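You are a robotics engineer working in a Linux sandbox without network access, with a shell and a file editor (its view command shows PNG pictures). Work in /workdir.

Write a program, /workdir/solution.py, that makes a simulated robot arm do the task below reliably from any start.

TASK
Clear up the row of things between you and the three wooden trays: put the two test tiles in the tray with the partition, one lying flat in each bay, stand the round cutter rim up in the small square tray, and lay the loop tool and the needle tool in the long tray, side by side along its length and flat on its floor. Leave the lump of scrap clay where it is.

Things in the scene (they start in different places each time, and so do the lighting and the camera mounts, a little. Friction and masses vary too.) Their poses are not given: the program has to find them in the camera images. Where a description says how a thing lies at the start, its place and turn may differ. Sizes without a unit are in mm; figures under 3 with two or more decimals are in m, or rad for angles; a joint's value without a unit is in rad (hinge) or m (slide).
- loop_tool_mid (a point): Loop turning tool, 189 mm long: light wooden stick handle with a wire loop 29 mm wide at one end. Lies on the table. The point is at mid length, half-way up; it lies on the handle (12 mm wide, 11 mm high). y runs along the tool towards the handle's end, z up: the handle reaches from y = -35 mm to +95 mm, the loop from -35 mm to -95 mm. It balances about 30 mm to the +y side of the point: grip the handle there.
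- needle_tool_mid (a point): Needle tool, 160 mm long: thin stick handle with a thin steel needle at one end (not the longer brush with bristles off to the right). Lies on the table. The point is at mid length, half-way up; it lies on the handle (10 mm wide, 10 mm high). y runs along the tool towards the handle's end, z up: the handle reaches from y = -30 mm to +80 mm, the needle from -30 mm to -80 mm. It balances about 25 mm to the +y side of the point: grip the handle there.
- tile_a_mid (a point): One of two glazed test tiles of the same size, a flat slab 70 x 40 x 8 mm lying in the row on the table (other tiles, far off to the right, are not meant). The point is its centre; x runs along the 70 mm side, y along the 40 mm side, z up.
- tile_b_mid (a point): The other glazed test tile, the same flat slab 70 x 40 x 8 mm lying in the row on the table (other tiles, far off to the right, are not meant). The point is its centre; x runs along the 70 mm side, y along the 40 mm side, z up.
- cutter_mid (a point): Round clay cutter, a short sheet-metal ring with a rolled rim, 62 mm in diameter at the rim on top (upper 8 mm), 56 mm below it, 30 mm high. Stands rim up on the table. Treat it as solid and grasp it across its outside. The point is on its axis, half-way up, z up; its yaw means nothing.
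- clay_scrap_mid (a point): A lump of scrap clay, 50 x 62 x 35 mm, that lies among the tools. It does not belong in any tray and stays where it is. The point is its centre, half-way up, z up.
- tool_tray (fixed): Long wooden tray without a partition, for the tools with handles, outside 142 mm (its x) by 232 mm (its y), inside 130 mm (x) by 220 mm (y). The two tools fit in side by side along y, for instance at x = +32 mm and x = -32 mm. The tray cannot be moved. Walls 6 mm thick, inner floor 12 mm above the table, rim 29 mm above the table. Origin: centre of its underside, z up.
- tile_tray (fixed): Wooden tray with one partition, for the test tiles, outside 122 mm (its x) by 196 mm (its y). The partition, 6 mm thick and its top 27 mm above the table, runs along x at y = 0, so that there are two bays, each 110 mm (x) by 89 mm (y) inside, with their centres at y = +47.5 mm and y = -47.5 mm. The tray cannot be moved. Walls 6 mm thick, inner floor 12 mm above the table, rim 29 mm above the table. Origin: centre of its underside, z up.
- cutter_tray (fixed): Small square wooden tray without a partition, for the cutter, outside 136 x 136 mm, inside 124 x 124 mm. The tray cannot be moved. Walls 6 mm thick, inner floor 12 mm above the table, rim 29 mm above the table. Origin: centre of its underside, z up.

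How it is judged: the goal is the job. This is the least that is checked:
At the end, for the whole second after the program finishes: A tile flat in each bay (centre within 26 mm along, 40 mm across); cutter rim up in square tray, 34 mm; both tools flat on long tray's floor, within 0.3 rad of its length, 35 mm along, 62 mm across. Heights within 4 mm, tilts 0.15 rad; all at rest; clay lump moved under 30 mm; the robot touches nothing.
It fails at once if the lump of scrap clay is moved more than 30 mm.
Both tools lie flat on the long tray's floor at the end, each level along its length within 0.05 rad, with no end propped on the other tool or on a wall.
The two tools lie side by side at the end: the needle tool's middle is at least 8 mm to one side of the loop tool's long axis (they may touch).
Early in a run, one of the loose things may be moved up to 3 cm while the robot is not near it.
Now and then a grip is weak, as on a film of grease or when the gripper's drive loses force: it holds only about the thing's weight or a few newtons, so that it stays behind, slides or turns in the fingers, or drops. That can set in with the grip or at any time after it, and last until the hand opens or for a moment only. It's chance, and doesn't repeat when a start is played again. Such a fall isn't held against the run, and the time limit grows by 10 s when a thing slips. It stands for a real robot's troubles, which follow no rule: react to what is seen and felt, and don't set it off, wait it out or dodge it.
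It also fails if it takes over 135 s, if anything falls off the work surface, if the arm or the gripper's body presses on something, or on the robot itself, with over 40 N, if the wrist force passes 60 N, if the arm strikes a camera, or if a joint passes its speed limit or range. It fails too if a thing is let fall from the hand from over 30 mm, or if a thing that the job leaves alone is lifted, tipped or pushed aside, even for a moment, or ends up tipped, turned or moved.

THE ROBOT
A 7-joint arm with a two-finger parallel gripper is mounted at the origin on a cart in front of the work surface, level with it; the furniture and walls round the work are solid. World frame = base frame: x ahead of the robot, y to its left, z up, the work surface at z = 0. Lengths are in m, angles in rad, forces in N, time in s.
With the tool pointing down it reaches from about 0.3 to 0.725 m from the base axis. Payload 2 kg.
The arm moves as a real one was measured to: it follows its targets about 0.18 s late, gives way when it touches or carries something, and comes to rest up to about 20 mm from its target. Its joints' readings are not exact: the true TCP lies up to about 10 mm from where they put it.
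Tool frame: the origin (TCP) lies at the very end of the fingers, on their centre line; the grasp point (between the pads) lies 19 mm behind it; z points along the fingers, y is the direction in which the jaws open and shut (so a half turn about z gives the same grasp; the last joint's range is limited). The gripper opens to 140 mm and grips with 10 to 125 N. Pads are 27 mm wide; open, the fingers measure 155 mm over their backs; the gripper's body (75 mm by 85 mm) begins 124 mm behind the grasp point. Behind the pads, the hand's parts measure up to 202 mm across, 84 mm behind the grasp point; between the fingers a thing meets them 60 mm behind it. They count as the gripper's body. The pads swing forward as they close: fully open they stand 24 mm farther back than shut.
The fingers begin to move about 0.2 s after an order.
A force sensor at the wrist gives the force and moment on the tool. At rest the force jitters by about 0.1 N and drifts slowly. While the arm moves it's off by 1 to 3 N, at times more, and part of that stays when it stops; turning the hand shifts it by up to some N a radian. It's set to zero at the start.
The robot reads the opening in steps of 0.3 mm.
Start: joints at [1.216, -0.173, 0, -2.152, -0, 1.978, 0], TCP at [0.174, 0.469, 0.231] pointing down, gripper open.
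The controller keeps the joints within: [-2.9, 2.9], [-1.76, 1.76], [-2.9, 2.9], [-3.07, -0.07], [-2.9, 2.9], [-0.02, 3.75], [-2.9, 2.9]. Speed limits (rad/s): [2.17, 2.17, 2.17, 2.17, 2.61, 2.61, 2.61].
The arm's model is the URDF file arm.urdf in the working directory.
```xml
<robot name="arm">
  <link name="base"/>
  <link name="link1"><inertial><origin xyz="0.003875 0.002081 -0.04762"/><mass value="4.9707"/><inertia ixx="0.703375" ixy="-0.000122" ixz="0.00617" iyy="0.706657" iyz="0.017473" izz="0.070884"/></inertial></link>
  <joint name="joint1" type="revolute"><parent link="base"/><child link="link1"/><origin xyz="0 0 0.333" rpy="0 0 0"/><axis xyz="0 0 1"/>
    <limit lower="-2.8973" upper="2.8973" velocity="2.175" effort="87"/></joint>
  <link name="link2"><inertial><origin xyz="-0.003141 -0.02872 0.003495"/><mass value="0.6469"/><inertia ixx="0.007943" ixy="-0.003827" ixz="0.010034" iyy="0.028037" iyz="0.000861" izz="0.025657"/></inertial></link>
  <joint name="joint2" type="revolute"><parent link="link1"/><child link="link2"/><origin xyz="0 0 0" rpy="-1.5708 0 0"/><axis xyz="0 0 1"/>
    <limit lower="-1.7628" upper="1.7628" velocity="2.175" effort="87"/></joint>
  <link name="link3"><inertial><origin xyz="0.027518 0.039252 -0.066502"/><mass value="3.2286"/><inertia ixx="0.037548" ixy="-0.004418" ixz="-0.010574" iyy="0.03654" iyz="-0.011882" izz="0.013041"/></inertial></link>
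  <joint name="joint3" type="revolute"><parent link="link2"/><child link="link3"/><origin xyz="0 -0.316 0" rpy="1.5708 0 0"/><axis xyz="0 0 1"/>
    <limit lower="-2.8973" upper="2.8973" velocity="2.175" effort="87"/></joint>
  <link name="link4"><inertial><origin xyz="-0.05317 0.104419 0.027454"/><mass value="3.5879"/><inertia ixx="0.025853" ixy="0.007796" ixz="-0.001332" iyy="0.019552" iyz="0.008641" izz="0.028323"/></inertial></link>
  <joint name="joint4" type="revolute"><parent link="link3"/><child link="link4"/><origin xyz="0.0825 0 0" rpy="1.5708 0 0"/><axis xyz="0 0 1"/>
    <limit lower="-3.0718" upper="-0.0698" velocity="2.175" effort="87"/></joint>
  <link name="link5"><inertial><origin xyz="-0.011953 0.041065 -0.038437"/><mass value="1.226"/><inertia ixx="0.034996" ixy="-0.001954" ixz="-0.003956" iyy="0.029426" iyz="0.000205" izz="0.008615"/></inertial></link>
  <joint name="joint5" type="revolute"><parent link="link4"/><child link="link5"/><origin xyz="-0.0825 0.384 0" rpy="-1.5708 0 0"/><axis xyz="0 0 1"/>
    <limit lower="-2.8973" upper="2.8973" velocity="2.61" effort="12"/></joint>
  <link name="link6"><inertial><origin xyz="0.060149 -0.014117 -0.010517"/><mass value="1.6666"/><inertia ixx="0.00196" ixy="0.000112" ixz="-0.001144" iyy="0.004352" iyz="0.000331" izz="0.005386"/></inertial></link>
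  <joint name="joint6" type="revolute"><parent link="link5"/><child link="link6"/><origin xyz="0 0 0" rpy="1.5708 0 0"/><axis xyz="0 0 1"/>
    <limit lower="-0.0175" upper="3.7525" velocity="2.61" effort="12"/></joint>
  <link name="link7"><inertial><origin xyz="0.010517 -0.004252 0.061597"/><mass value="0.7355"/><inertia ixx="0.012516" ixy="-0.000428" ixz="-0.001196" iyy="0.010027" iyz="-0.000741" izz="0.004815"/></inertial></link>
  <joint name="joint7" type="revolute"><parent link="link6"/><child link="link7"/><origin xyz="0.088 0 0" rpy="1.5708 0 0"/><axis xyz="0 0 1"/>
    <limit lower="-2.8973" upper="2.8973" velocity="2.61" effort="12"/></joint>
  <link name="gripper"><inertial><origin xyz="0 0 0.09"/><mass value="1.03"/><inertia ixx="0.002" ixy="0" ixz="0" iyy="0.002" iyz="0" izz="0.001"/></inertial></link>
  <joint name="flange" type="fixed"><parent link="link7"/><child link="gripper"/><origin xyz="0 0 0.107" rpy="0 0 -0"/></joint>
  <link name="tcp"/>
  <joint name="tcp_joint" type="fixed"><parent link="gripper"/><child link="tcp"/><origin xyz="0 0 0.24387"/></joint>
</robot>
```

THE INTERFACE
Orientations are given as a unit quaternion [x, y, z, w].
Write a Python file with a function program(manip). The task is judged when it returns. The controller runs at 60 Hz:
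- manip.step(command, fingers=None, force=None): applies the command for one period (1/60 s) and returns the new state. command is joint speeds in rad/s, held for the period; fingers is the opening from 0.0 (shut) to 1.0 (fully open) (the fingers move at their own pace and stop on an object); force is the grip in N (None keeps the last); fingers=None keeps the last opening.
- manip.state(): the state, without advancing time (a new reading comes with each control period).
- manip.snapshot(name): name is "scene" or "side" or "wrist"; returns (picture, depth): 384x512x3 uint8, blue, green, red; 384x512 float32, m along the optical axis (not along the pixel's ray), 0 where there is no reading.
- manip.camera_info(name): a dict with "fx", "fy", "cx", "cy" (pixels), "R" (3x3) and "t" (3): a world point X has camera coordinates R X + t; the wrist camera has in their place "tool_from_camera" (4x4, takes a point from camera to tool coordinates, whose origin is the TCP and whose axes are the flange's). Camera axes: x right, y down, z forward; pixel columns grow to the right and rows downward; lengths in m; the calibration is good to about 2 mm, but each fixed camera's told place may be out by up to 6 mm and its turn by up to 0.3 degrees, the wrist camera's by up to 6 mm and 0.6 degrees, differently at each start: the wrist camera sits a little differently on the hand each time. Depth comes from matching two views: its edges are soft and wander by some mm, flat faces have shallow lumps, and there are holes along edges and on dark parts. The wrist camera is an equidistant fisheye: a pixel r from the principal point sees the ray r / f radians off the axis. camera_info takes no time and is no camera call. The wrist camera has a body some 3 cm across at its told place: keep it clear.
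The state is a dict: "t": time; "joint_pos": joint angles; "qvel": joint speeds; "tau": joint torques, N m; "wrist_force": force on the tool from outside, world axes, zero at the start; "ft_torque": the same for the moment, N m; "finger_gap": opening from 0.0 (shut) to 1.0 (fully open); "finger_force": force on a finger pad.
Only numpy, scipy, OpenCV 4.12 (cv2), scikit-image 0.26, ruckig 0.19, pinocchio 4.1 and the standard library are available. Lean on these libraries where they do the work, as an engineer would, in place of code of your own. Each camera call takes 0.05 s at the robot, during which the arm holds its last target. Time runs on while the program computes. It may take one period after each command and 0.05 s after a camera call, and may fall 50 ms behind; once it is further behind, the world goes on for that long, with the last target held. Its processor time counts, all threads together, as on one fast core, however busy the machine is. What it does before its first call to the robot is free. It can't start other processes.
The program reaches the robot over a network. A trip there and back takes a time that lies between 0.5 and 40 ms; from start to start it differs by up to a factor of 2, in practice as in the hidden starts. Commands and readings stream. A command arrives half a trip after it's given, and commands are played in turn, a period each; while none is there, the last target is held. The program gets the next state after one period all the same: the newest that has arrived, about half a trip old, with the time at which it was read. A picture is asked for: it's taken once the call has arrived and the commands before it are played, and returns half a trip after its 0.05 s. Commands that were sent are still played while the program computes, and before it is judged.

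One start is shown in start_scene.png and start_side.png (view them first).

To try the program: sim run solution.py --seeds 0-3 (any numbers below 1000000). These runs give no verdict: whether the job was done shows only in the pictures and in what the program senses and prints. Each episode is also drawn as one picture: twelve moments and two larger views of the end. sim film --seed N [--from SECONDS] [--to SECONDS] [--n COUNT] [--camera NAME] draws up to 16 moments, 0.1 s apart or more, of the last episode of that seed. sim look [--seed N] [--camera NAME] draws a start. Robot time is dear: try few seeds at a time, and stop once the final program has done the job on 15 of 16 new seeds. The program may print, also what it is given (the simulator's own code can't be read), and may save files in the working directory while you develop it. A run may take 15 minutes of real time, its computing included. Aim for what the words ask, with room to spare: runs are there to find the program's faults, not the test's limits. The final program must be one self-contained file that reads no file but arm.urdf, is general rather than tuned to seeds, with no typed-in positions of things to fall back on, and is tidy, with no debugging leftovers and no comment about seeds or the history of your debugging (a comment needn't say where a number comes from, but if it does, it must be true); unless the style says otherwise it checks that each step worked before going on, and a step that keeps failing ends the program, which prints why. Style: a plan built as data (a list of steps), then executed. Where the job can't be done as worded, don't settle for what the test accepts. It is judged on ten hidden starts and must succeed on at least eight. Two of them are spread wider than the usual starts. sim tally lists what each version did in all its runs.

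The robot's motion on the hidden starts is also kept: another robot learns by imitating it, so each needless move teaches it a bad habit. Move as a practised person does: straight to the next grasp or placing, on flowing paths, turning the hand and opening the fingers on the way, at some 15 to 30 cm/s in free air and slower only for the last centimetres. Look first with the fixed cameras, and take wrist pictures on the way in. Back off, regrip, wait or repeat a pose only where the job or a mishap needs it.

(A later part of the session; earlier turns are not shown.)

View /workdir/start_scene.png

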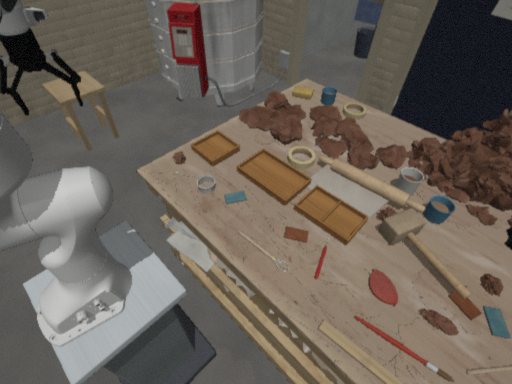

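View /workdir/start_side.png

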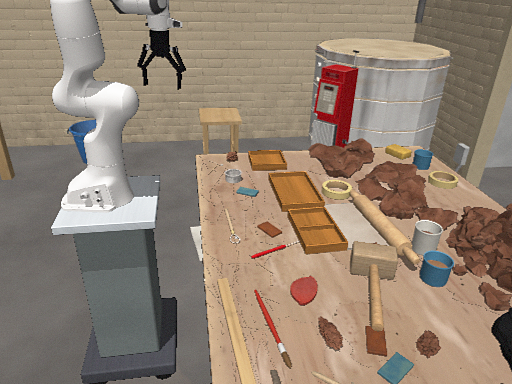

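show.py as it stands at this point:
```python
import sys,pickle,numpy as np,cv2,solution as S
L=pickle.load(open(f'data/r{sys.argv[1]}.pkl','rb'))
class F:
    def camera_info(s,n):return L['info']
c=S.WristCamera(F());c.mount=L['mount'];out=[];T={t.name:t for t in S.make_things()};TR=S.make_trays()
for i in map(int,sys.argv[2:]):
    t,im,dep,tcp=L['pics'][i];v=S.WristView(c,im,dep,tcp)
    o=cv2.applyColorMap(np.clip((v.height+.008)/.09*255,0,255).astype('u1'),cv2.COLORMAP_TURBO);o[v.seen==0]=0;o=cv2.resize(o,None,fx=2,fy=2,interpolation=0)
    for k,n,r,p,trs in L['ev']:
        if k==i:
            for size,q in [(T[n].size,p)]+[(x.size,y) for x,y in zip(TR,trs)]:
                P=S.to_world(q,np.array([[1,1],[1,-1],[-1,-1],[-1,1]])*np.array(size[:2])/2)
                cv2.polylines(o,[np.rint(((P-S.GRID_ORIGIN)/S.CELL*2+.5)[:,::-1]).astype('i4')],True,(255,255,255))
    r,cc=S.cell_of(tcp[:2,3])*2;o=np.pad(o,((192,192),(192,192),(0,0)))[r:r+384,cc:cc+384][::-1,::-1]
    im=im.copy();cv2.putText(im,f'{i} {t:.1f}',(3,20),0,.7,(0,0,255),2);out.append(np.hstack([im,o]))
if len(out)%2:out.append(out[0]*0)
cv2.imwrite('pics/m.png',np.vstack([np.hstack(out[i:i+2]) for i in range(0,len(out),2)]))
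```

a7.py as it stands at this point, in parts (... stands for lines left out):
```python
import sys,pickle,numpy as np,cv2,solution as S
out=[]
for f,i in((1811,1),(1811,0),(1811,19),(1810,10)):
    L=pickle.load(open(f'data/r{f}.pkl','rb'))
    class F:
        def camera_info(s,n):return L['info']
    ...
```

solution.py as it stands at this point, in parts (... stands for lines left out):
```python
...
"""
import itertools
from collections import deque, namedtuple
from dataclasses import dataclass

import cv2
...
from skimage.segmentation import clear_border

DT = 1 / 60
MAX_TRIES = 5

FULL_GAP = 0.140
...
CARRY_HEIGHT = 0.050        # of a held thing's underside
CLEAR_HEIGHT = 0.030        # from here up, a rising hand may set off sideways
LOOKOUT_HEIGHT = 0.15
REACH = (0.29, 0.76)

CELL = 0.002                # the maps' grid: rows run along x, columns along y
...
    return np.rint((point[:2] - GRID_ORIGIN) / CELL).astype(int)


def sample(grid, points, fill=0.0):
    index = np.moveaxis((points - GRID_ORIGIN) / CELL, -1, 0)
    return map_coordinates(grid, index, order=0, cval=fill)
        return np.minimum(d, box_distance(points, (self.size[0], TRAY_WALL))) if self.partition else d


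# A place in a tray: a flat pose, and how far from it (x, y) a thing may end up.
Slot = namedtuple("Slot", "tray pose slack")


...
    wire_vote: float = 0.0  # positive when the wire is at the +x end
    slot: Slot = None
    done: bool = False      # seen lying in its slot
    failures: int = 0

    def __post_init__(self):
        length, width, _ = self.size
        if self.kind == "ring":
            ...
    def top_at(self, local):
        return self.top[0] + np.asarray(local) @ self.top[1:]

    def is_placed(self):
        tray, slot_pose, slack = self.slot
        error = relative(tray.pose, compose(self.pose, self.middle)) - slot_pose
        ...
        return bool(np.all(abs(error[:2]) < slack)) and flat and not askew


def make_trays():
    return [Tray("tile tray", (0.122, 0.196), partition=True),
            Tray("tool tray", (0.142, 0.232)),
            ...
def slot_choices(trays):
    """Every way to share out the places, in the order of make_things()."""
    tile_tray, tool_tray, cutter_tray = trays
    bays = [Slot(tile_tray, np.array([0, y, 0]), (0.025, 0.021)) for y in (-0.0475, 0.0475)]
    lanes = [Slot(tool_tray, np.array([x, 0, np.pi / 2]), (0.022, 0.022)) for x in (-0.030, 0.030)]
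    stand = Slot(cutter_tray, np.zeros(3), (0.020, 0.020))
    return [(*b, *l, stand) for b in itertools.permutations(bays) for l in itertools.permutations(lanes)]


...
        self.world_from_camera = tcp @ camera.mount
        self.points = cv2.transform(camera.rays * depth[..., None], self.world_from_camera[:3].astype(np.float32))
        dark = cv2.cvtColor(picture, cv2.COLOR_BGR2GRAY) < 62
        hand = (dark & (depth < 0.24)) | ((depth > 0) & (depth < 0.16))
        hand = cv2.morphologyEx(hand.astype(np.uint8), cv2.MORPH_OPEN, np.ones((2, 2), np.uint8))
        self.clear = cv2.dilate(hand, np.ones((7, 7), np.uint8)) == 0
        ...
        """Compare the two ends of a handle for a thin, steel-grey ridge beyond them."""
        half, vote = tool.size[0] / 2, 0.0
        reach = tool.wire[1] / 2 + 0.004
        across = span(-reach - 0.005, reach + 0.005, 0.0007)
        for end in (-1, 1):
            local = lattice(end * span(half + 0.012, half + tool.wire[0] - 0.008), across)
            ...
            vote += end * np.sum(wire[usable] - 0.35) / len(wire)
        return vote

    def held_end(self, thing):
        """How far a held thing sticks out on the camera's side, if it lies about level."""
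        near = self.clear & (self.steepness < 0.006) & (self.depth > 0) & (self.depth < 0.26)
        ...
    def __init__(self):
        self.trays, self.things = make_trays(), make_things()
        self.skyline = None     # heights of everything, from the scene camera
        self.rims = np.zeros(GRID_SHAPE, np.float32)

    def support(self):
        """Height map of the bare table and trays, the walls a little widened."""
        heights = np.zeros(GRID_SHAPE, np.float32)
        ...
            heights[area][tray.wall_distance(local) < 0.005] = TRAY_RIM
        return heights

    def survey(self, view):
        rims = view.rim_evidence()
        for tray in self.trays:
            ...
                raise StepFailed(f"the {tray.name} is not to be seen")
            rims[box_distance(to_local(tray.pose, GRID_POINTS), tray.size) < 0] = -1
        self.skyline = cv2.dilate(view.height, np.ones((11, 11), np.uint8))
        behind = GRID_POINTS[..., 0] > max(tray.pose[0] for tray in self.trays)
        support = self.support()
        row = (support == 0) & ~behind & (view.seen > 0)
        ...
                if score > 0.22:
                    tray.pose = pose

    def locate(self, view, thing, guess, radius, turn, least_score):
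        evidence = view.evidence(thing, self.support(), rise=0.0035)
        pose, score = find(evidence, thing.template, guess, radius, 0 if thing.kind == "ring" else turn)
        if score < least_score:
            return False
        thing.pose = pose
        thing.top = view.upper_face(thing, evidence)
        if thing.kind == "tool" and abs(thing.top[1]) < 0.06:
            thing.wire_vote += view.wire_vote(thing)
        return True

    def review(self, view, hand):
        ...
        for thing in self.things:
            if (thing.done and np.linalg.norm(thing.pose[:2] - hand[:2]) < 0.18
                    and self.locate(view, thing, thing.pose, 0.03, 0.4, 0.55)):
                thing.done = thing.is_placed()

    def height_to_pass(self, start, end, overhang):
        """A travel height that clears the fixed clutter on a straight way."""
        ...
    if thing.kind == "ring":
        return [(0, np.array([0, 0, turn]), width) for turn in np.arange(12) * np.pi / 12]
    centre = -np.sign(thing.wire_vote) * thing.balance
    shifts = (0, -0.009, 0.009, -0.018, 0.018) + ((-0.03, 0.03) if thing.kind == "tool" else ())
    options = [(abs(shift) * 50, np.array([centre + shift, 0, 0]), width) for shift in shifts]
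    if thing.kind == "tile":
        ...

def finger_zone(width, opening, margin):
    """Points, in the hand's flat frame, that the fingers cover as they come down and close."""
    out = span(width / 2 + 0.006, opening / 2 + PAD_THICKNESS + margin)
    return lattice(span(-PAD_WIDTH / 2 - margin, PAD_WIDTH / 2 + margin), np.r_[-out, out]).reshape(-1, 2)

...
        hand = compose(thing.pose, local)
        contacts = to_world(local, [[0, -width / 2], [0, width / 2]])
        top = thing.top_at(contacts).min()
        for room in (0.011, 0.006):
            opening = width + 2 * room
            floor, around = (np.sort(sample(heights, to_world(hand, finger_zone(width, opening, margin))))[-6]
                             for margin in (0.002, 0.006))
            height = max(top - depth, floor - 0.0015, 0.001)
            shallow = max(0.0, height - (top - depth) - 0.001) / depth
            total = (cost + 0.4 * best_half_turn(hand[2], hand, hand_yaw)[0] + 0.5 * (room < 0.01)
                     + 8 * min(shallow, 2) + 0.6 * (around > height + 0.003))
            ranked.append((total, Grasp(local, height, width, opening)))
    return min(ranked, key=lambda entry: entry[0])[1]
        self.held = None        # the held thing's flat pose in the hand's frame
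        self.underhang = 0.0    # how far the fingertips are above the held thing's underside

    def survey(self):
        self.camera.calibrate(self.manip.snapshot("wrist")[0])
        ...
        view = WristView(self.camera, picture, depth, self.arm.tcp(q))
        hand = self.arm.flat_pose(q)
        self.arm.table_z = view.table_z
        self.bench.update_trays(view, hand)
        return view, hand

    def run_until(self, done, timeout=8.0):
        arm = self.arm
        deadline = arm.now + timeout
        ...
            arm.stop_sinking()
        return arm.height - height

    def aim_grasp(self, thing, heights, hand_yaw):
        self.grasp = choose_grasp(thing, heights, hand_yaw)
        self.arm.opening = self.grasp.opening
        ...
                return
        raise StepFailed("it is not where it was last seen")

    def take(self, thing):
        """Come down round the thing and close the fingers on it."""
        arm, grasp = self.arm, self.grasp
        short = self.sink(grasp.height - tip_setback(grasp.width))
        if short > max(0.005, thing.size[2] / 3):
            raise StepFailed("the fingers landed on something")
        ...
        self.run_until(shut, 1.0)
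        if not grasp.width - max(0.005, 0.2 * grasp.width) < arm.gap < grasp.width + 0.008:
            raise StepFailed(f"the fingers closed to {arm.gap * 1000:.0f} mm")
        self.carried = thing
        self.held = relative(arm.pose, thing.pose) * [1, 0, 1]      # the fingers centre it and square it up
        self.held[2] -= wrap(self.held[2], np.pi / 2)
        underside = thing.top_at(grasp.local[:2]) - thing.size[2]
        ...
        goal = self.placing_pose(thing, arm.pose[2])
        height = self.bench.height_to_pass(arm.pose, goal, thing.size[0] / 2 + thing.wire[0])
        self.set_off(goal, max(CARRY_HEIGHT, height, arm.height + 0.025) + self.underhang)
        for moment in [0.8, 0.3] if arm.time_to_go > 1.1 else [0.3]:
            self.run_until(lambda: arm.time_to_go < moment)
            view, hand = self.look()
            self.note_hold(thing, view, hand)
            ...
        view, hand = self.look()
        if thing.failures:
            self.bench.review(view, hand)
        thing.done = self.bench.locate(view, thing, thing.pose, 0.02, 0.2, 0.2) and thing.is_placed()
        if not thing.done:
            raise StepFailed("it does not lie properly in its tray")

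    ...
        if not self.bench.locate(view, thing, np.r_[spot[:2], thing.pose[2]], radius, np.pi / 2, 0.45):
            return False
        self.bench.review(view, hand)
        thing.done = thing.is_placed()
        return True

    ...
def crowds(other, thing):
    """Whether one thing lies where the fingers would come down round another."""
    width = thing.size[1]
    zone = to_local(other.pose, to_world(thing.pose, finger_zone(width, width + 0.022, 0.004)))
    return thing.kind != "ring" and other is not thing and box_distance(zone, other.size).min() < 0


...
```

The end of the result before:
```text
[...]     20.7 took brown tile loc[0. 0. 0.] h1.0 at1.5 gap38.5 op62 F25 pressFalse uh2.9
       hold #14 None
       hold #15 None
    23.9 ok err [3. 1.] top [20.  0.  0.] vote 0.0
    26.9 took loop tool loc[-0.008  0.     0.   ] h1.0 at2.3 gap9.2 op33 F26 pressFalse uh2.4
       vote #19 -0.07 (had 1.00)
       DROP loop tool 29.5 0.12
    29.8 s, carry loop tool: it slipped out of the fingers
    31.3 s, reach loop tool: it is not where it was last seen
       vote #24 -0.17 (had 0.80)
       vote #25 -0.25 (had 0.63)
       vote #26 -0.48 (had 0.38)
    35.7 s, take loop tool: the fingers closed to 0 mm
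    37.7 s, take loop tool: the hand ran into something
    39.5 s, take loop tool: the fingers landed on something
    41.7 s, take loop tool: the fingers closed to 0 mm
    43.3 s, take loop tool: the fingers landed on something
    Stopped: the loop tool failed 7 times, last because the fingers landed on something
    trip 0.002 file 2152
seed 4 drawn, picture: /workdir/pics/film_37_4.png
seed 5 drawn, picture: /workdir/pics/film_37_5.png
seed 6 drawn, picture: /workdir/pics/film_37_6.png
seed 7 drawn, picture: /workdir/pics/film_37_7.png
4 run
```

```bash
cd /workdir; python show.py 2152 4 5 21 22 23 24 25 26 27 29; cp pics/m.png pics/w.png;  python show.py 2148 3 4 8 9 10 18 19 20 36 37
```

View /workdir/pics/w.png

View /workdir/pics/m.png

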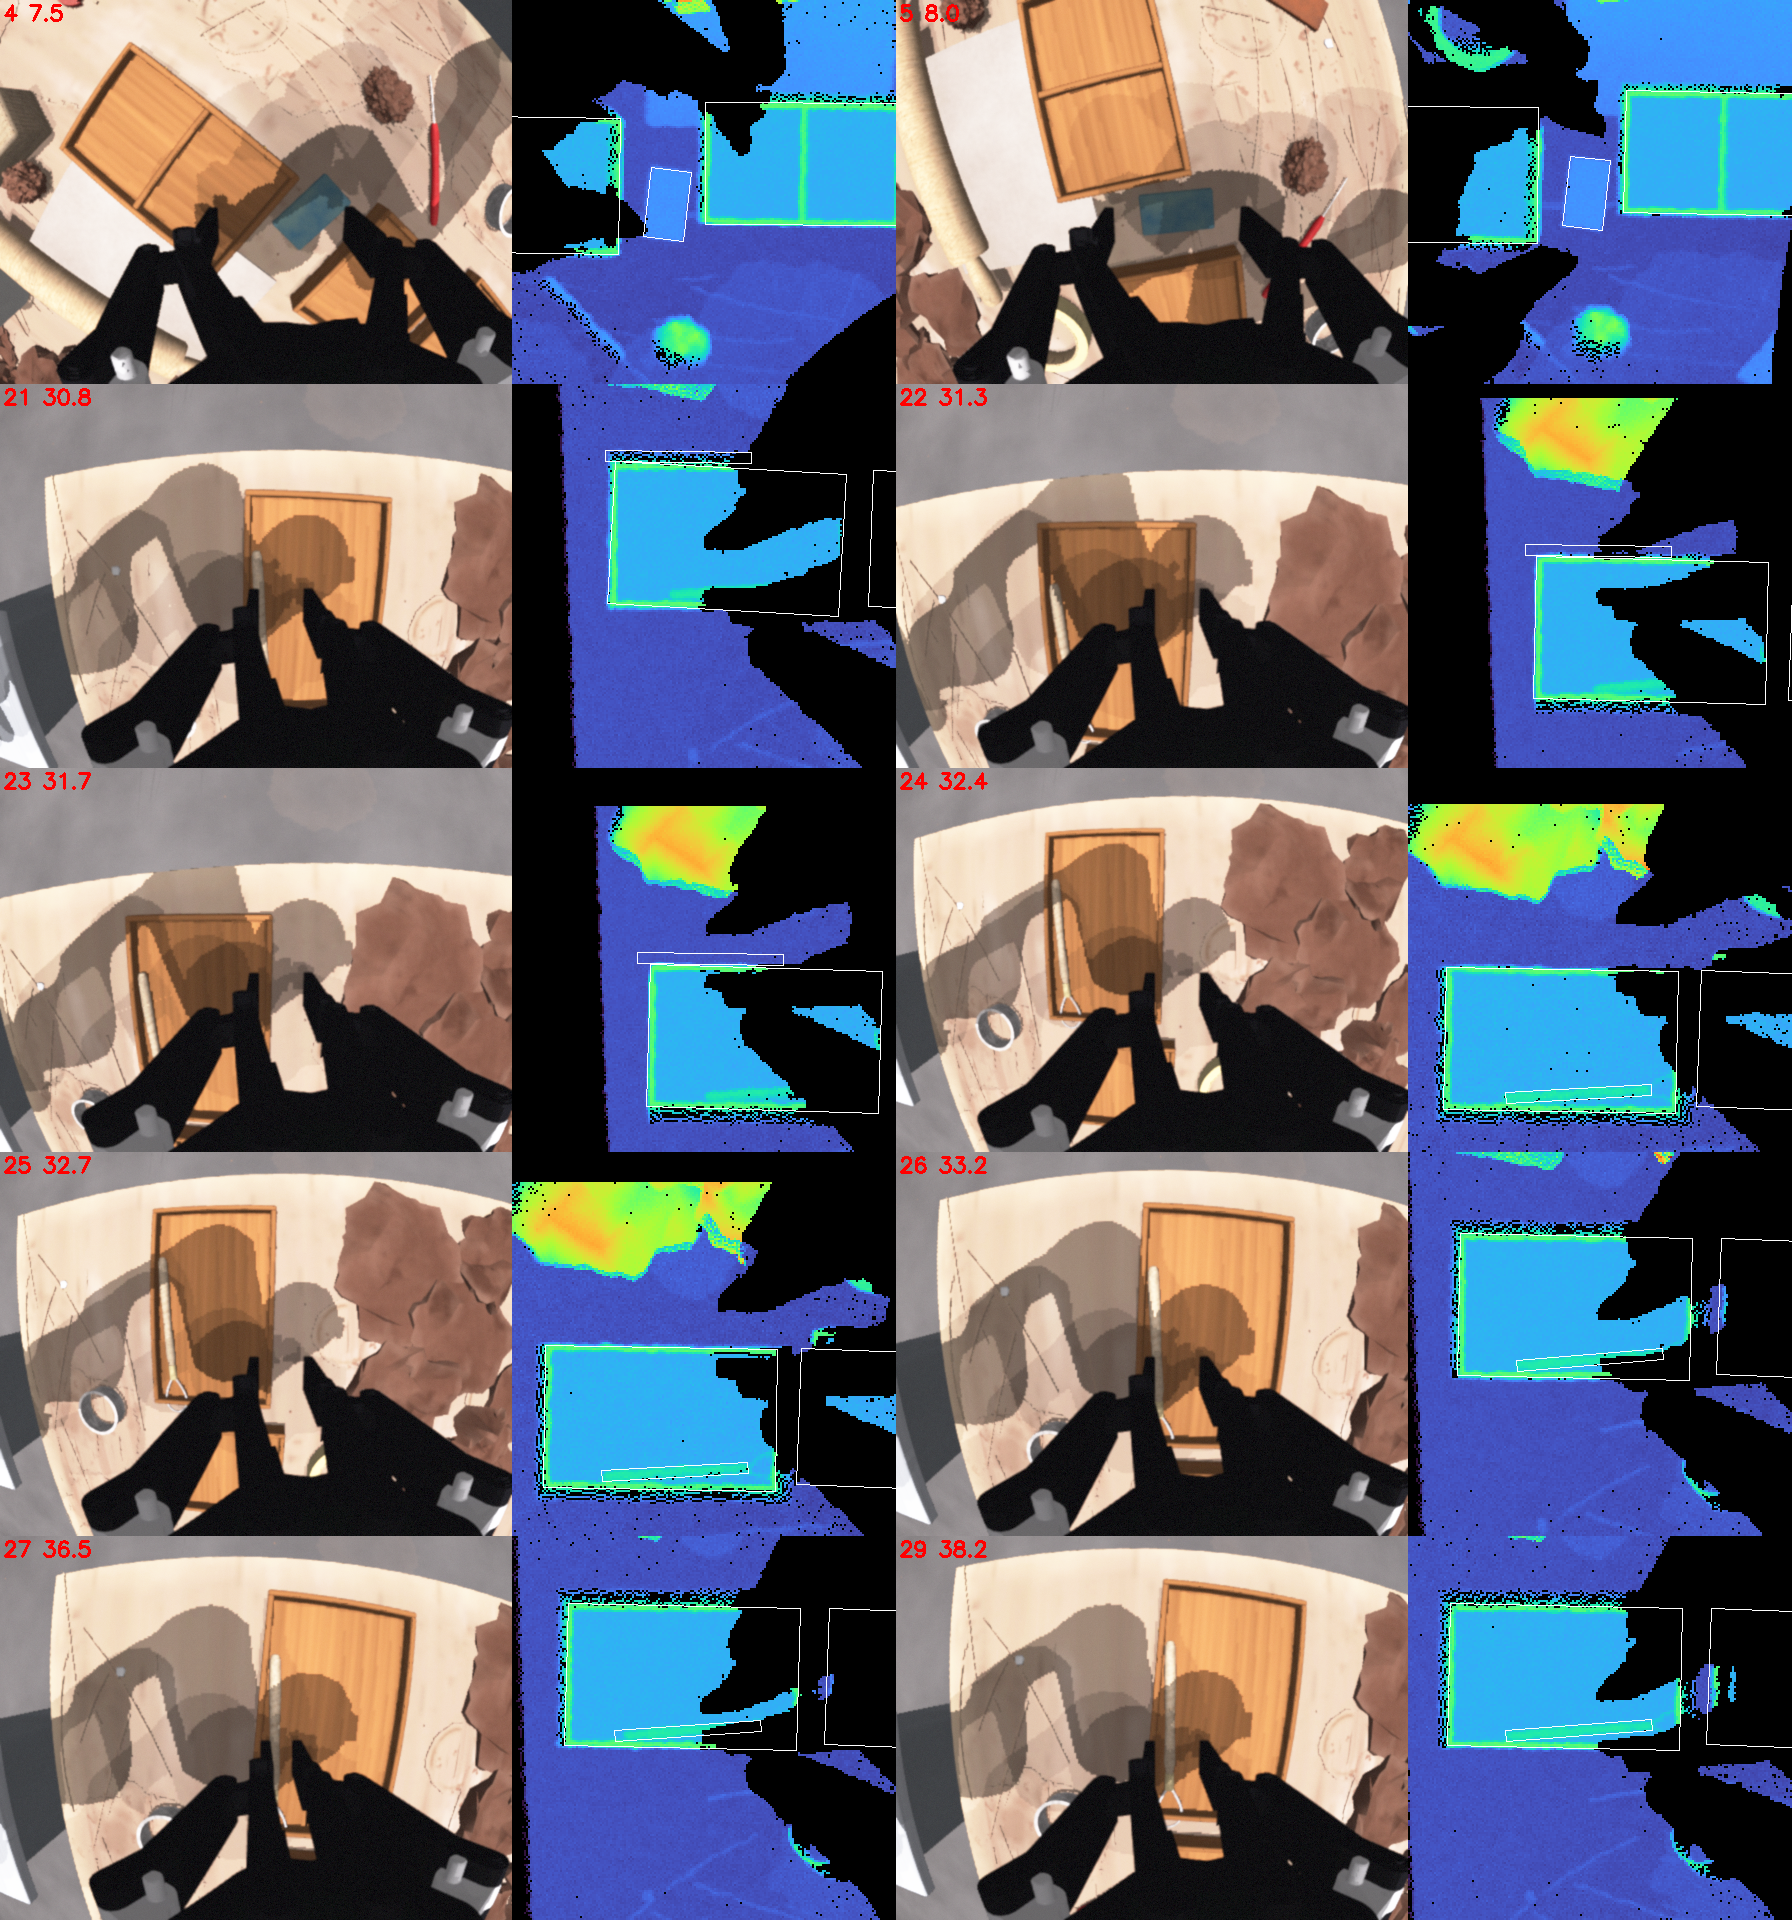

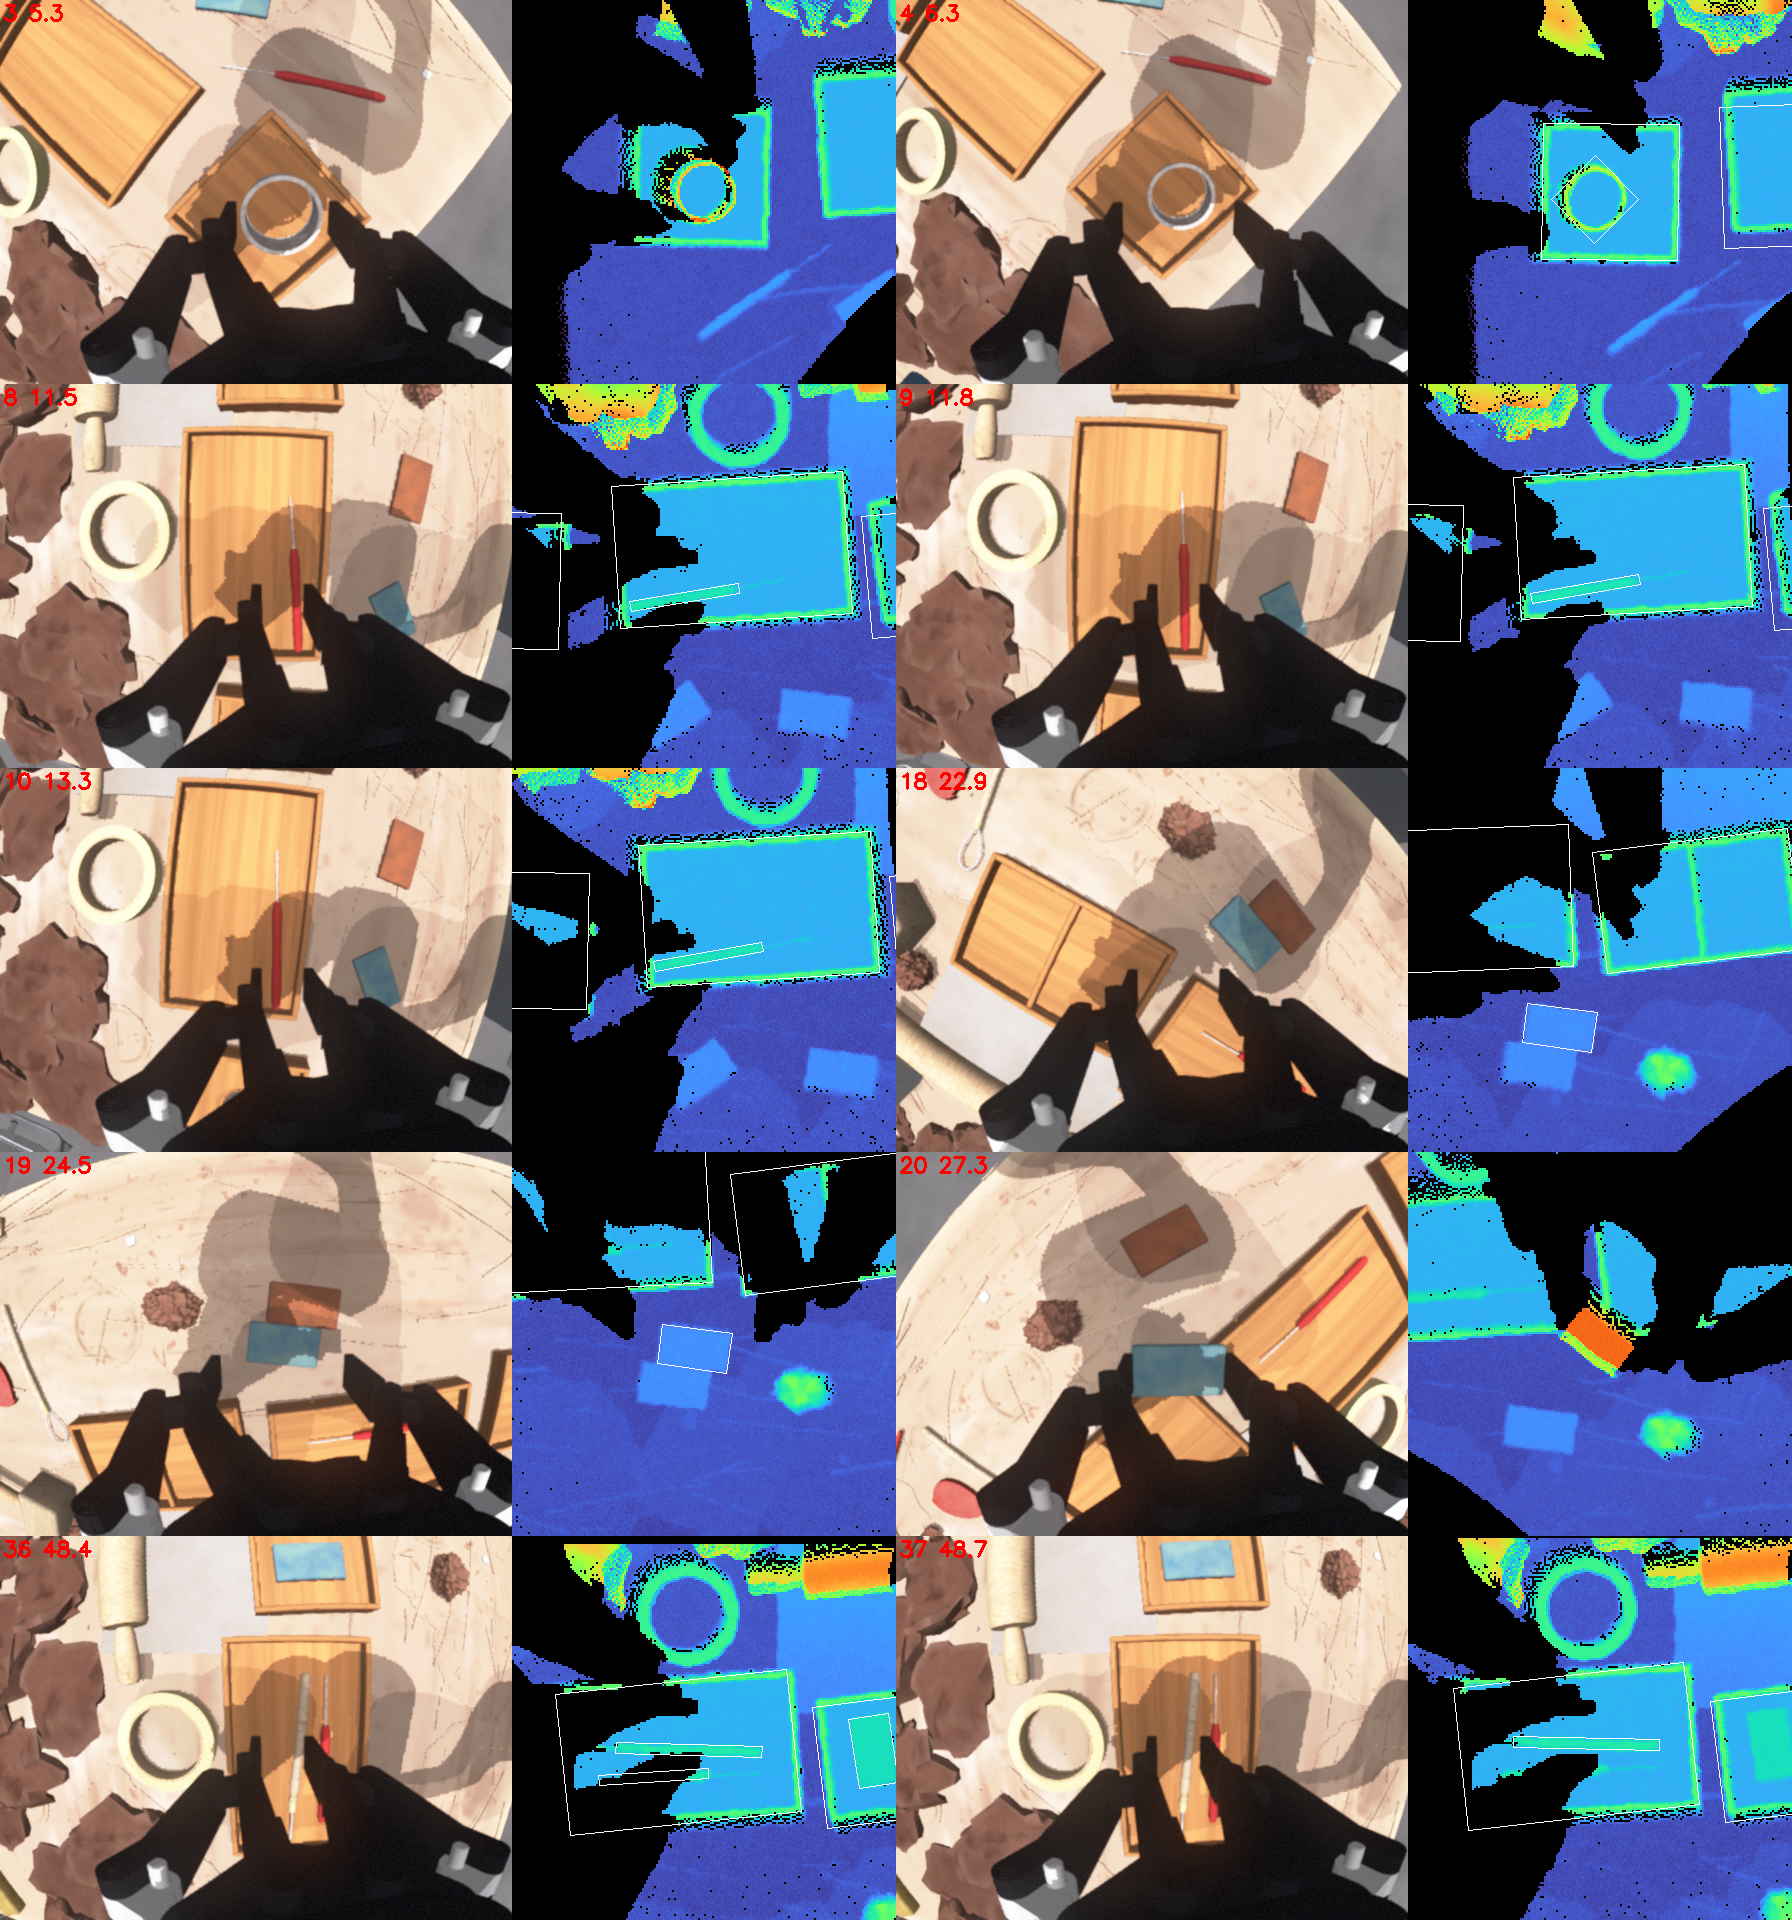

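```bash
cd /workdir; cp solution.py old.py; python - <<'E'
exec(open('ed.py').read())
between("        across = span(-reach - 0.005","    def held_end",'''        across = span(-reach - 0.005, reach + 0.005, 0.0005)

        def dip(values):
            """How far each sample lies below those 5 mm to both sides of it."""
            return np.minimum(values[:, :-20], values[:, 20:]) - values[:, 10:-10]

        for end in (-1, 1):
            local = lattice(end * span(half + 0.010, half + tool.wire[0] - 0.008), across)
            z = tool.top_at(local) - tool.size[2] / 2 + self.table_z
            pixels = self.camera.project(np.dstack([to_world(tool.pose, local), z]), self.world_from_camera)
            clear, yellow, depth = (map_coordinates(image, pixels, order=0)
                                    for image in (self.clear, self.tints[1], self.depth))
            usable = (clear.mean(1) > 0.8) & (np.median(yellow, 1) > self.table_tint[1] - 0.06)
            wire = ((dip(yellow) > 0.045) & (dip(depth) > 0.0008) & clear[:, 10:-10]).any(1)
            vote += end * np.sum(wire[usable] - 0.3) / len(wire)
        return vote

''')
rep("        hand = (dark & (depth < 0.24)) |","        past_tips = self.points @ tcp[:3, 2].astype(np.float32) > tcp[:3, 3] @ tcp[:3, 2] + 0.005\n        hand = (dark & ~past_tips) |")
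# slots
rep('''# A place in a tray: a flat pose, and how far from it (x, y) a thing may end up.
Slot = namedtuple("Slot", "tray pose slack")''','''# A place in a tray: the flat pose aimed at, and the box (centre, size) that a thing's middle must be in.
Slot = namedtuple("Slot", "tray pose centre size")''')
between("    def is_placed","def make_trays",'''    def lies_in(self, slot):
        pose = relative(slot.tray.pose, compose(self.pose, self.middle))
        flat = np.allclose(self.top, [TRAY_FLOOR + self.size[2], 0, 0])
        straight = self.kind != "tool" or abs(wrap(pose[2] - slot.pose[2])) < 0.2
        return bool(flat and straight and box_distance(pose[:2] - slot.centre, slot.size) < 0)

    def outline_distance(self, points):
        local = to_local(self.pose, points)
        if self.kind == "ring":
            return np.linalg.norm(local, axis=-1) - self.size[0] / 2
        return box_distance(local, self.size)


''')
between("    bays = [Slot","    return [(*b",'''    bays = [Slot(tile_tray, np.array([0, y, 0]), (0, y), (0.060, 0.044)) for y in (-0.0475, 0.0475)]
    lanes = [Slot(tool_tray, np.array([s * 0.030, 0, np.pi / 2]), (s * 0.033, 0), (0.048, 0.052)) for s in (-1, 1)]
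    stand = Slot(cutter_tray, np.zeros(3), (0, 0), (0.040, 0.040))
''')
between("    def support(self)","    def survey",'''    def support(self, margin=0.005):
        """Height map of the bare table and trays, the walls widened by a margin."""
        heights = np.zeros(GRID_SHAPE, np.float32)
        for tray in self.trays:
            area = cells_round(tray.pose, 0.15)
            local = to_local(tray.pose, GRID_POINTS[area])
            heights[area][box_distance(local, tray.size) < 0] = TRAY_FLOOR
            heights[area][tray.wall_distance(local) < margin] = TRAY_RIM
        return heights

    def obstacles(self, thing, seen_heights):
        """Height map of all but one thing: as just seen where it was in view, else as remembered."""
        heights = np.maximum(self.support(margin=0.0), self.clay)
        for other in self.things:
            if other is not thing:
                area = cells_round(other.pose, 0.09)
                covered = other.outline_distance(GRID_POINTS[area]) < 0.001
                heights[area][covered] = np.maximum(heights[area][covered], other.top[0])
        return np.where(np.isnan(seen_heights) | (self.support(margin=0.009) == TRAY_RIM), heights, seen_heights)

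    def update_clay(self, view):
        clay = (view.red > 0.06) & (view.height > 0.015) & (view.height < 0.045) & (self.support(0.012) == 0)
        self.clay = np.where(view.seen > 0, view.height * clay, self.clay)

''')
rep("        self.rims = np.zeros(GRID_SHAPE, np.float32)\n","        self.rims, self.clay = np.zeros((2, *GRID_SHAPE), np.float32)\n")
rep("        behind = GRID","        self.update_clay(view)\n        behind = GRID")
rep("def sample(grid","def cells_round(point, radius):\n    row, col = cell_of(point)\n    cells = int(radius / CELL)\n    return np.s_[max(row - cells, 0):row + cells, max(col - cells, 0):col + cells]\n\n\ndef sample(grid")
between("    def locate(self","        thing.top = view.upper",'''    def locate(self, view, thing, guess, radius, turn, least_score):
        """Update a thing's pose from a wrist view, if it is found there near the guess."""
        evidence = view.evidence(thing, self.support(), rise=0.0035)
        if radius > 0.06:
            evidence[view.seen == 0] = -0.7     # in a wide search a blind strip must not pass for the thing
        pose, score = find(evidence, thing.template, guess, radius, 0 if thing.kind == "ring" else turn)
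        if score < least_score or np.mean(sample(evidence, to_world(pose, thing.probes)) > 0) < 0.2:
            return False
        thing.pose = pose
''')
rep("                thing.done = thing.is_placed()\n\n","""                thing.done = thing.lies_in(thing.slot)

    def settle(self, thing):
        \"\"\"Mark a thing done if it lies in its slot, or in its twin's while that is free.\"\"\"
        for twin in self.things:
            if twin.kind == thing.kind and not twin.done and thing.lies_in(twin.slot):
                thing.slot, twin.slot, thing.done = twin.slot, thing.slot, True
                return

""")
rep("""        thing.done = self.bench.locate(view, thing, thing.pose, 0.02, 0.2, 0.2) and thing.is_placed()
""","""        if self.bench.locate(view, thing, thing.pose, 0.02, 0.2, 0.2):
            self.bench.settle(thing)
""")
rep("        thing.done = thing.is_placed()\n        return True","        self.bench.settle(thing)\n        return True")
between("    def aim_grasp","    def take(self",'''    def aim_grasp(self, thing, seen_heights, hand_yaw):
        self.grasp = choose_grasp(thing, self.bench.obstacles(thing, seen_heights), hand_yaw)
        hand = compose(thing.pose, self.grasp.local)
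        return np.r_[hand[:2], best_half_turn(hand[2], hand, hand_yaw)[1]]

    def reach(self, thing):
        """Go to the thing, finding it in wrist pictures on the way in."""
        arm, bench = self.arm, self.bench
        seen_heights = np.full(GRID_SHAPE, np.nan, np.float32)
        goal = self.aim_grasp(thing, seen_heights, arm.pose[2])
        self.set_off(goal, max(TRAVEL_HEIGHT, bench.height_to_pass(arm.pose, goal, 0.04), thing.top[0] + 0.035))
        arm.opening = self.grasp.opening
        # The near look is repeated only if it sends the hand a long way further.
        for lead in [FAR_LOOK] * int(arm.time_to_go > FAR_LOOK + 0.1) + [NEAR_LOOK] * 3:
            self.run_until(lambda: arm.time_to_go < lead)
            view, hand = self.look()
            seen_heights = np.where(view.seen > 0, view.height, seen_heights)
            if bench.locate(view, thing, thing.pose, 0.05, 0.6, 0.35 if lead == NEAR_LOOK else 0.55):
                goal = self.aim_grasp(thing, seen_heights, goal[2])
                arm.opening = self.grasp.opening
                arm.go(goal)
                if lead == NEAR_LOOK and np.linalg.norm(goal[:2] - hand[:2]) < 0.06:
                    return
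            elif lead == NEAR_LOOK:
                break
        raise StepFailed("it is not where it was last seen")

''')
rep("for moment in [0.8, 0.3] if arm.time_to_go > 1.1 else [0.3]:\n            self.run_until(lambda: arm.time_to_go < moment)","for lead in [FAR_LOOK] * int(arm.time_to_go > FAR_LOOK + 0.3) + [NEAR_LOOK]:\n            self.run_until(lambda: arm.time_to_go < lead)")
rep("REACH = (0.29","FAR_LOOK, NEAR_LOOK = 0.8, 0.3      # s before arriving, when wrist pictures are taken\nREACH = (0.29")
rep("        self.bench.update_trays(view, hand)\n","        self.bench.update_trays(view, hand)\n        if self.held is None:\n            self.bench.update_clay(view)\n")
# grasps
rep("((-0.03, 0.03) if","((-0.03, 0.03, -0.042, 0.042) if")
rep("        for room in (0.011, 0.006):","        repeats = sum(np.allclose(local, tried, atol=0.004) for tried in thing.failed_grasps)\n        for room in (0.011, 0.006, 0.0035):")
rep("+ 0.5 * (room < 0.01)\n","+ 100 * (0.011 - room)\n");rep("+ 0.6 * (around > height + 0.003))","+ 1.0 * (around > height + 0.003) + 0.5 * repeats)")
rep("    failures: int = 0\n","    failures: int = 0\n    failed_grasps: list = field(default_factory=list)\n");rep("import dataclass","import dataclass, field")
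rep("        short = self.sink(grasp.height","        thing.failed_grasps.append(grasp.local)     # until it has worked\n        short = self.sink(grasp.height")
rep("        self.carried = thing\n","        thing.failed_grasps.clear()\n        self.carried = thing\n")
rep("    out = span(width / 2 + 0.006,","    out = span(width / 2 + 0.005,")
rep("""    zone = to_local(other.pose, to_world(thing.pose, finger_zone(width, width + 0.022, 0.004)))
    return thing.kind != "ring" and other is not thing and box_distance(zone, other.size).min() < 0""","""    zone = to_world(thing.pose, finger_zone(width, width + 0.022, 0.006))
    return thing.kind != "ring" and other is not thing and other.outline_distance(zone).min() < 0""")
rep("MAX_TRIES = 5","MAX_TRIES = 6")
save()
E
cat > a8.py <<'E'
import sys,pickle,glob,numpy as np,cv2,solution as S,old as O,time
for f in (1954,1955,1958,1959,2148,2151,2152,2153):
    L=pickle.load(open(f'data/r{f}.pkl','rb'))
    class F:
        def camera_info(s,n):return L['info']
    c=S.WristCamera(F());c.mount=L['mount'];R={}
    for i,n,r,p,trs in L['ev']:
        if 'tool' not in n or not r:continue
        t,im,dep,tcp=L['pics'][i];v=S.WristView(c,im,dep,tcp);b=S.Bench()
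        for x,y in zip(b.trays,trs):x.pose=y
        th=[x for x in b.things if x.name==n][0];th.pose=p;th.top=np.array([.01,0,0])
        ok=b.locate(v,th,p,.01,.1,.2)
        R.setdefault(n,[]).append('#%d %.2f/%.2f'%(i,O.WristView.wire_vote(v,th),th.wire_vote) if ok else f'#{i} no')
    for n in R:print(f,n,*R[n])
E
python a8.py; python show.py 2151 21 22 23 24 25 26
```

View /workdir/pics/m.png

```text
1954 needle tool #10 -0.55/-0.55 #11 -0.65/-0.70 #14 -0.65/-0.70 #21 -0.65/-0.70
1954 loop tool #15 -0.71/-0.77 #16 -0.65/-0.70 #17 -0.65/-0.70 #18 -0.65/-0.70 #21 -0.65/-0.70
1955 loop tool #0 0.46/0.46 #1 0.63/0.69 #4 0.65/0.70
1955 needle tool #15 0.65/0.70 #16 1.00/1.00 #19 0.35/0.38
1958 loop tool #0 0.00/-1.00 #1 -0.54/-0.59 #4 -0.65/-0.70
1958 needle tool #5 -1.00/-1.00 #6 -0.68/-0.71 #9 -0.35/-0.30
1959 needle tool #0 -0.83/-0.86 #1 -0.79/-0.72 #2 -0.33/-0.32 #3 -0.39/-0.36 #6 -0.35/-0.30
1959 loop tool #24 -1.00/-1.00 #25 -1.00/-1.00 #28 -0.65/-0.70
2148 needle tool #5 1.00/1.00 #6 1.00/1.00 #8 0.98/1.00 #9 0.72/0.77 #10 0.65/0.70 #11 0.65/0.70 #13 0.65/0.70
2148 loop tool #32 0.35/0.30 #33 0.35/0.30 #36 0.35/0.30 #37 0.35/0.30 #38 0.27/0.30 #39 0.27/0.30 #41 0.20/0.18
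2151 needle tool #7 -0.35/-0.30 #8 -0.76/-0.81 #12 -1.00/-1.00 #13 -0.94/-0.94 #14 -0.79/-0.87 #16 -0.65/-0.70
2151 loop tool #22 -0.11/0.07 #23 -0.22/0.12 #25 0.51/0.52 #26 0.57/0.57 #27 0.35/0.30 #29 0.18/0.30
2152 loop tool #17 0.65/0.70 #18 0.35/0.30 #20 0.35/0.30 #24 -0.17/0.85 #25 -0.25/0.77 #26 -0.65/0.30 #27 -0.48/0.30 #28 -0.40/0.30 #29 -0.23/0.30 #30 -0.65/0.30 #31 -0.07/0.30 #32 -0.48/0.30 #33 -0.57/0.30 #34 -0.40/0.30
2153 loop tool #0 -0.51/-0.46 #1 -0.35/-0.30 #3 -0.35/-0.30 #7 -0.35/-0.30 #8 -0.35/-0.30 #10 0.07/-0.30 #15 0.01/-0.18 #29 0.07/-0.12
2153 needle tool #26 -1.00/-1.00 #27 -1.00/-1.00 #29 -0.65/-0.70
```

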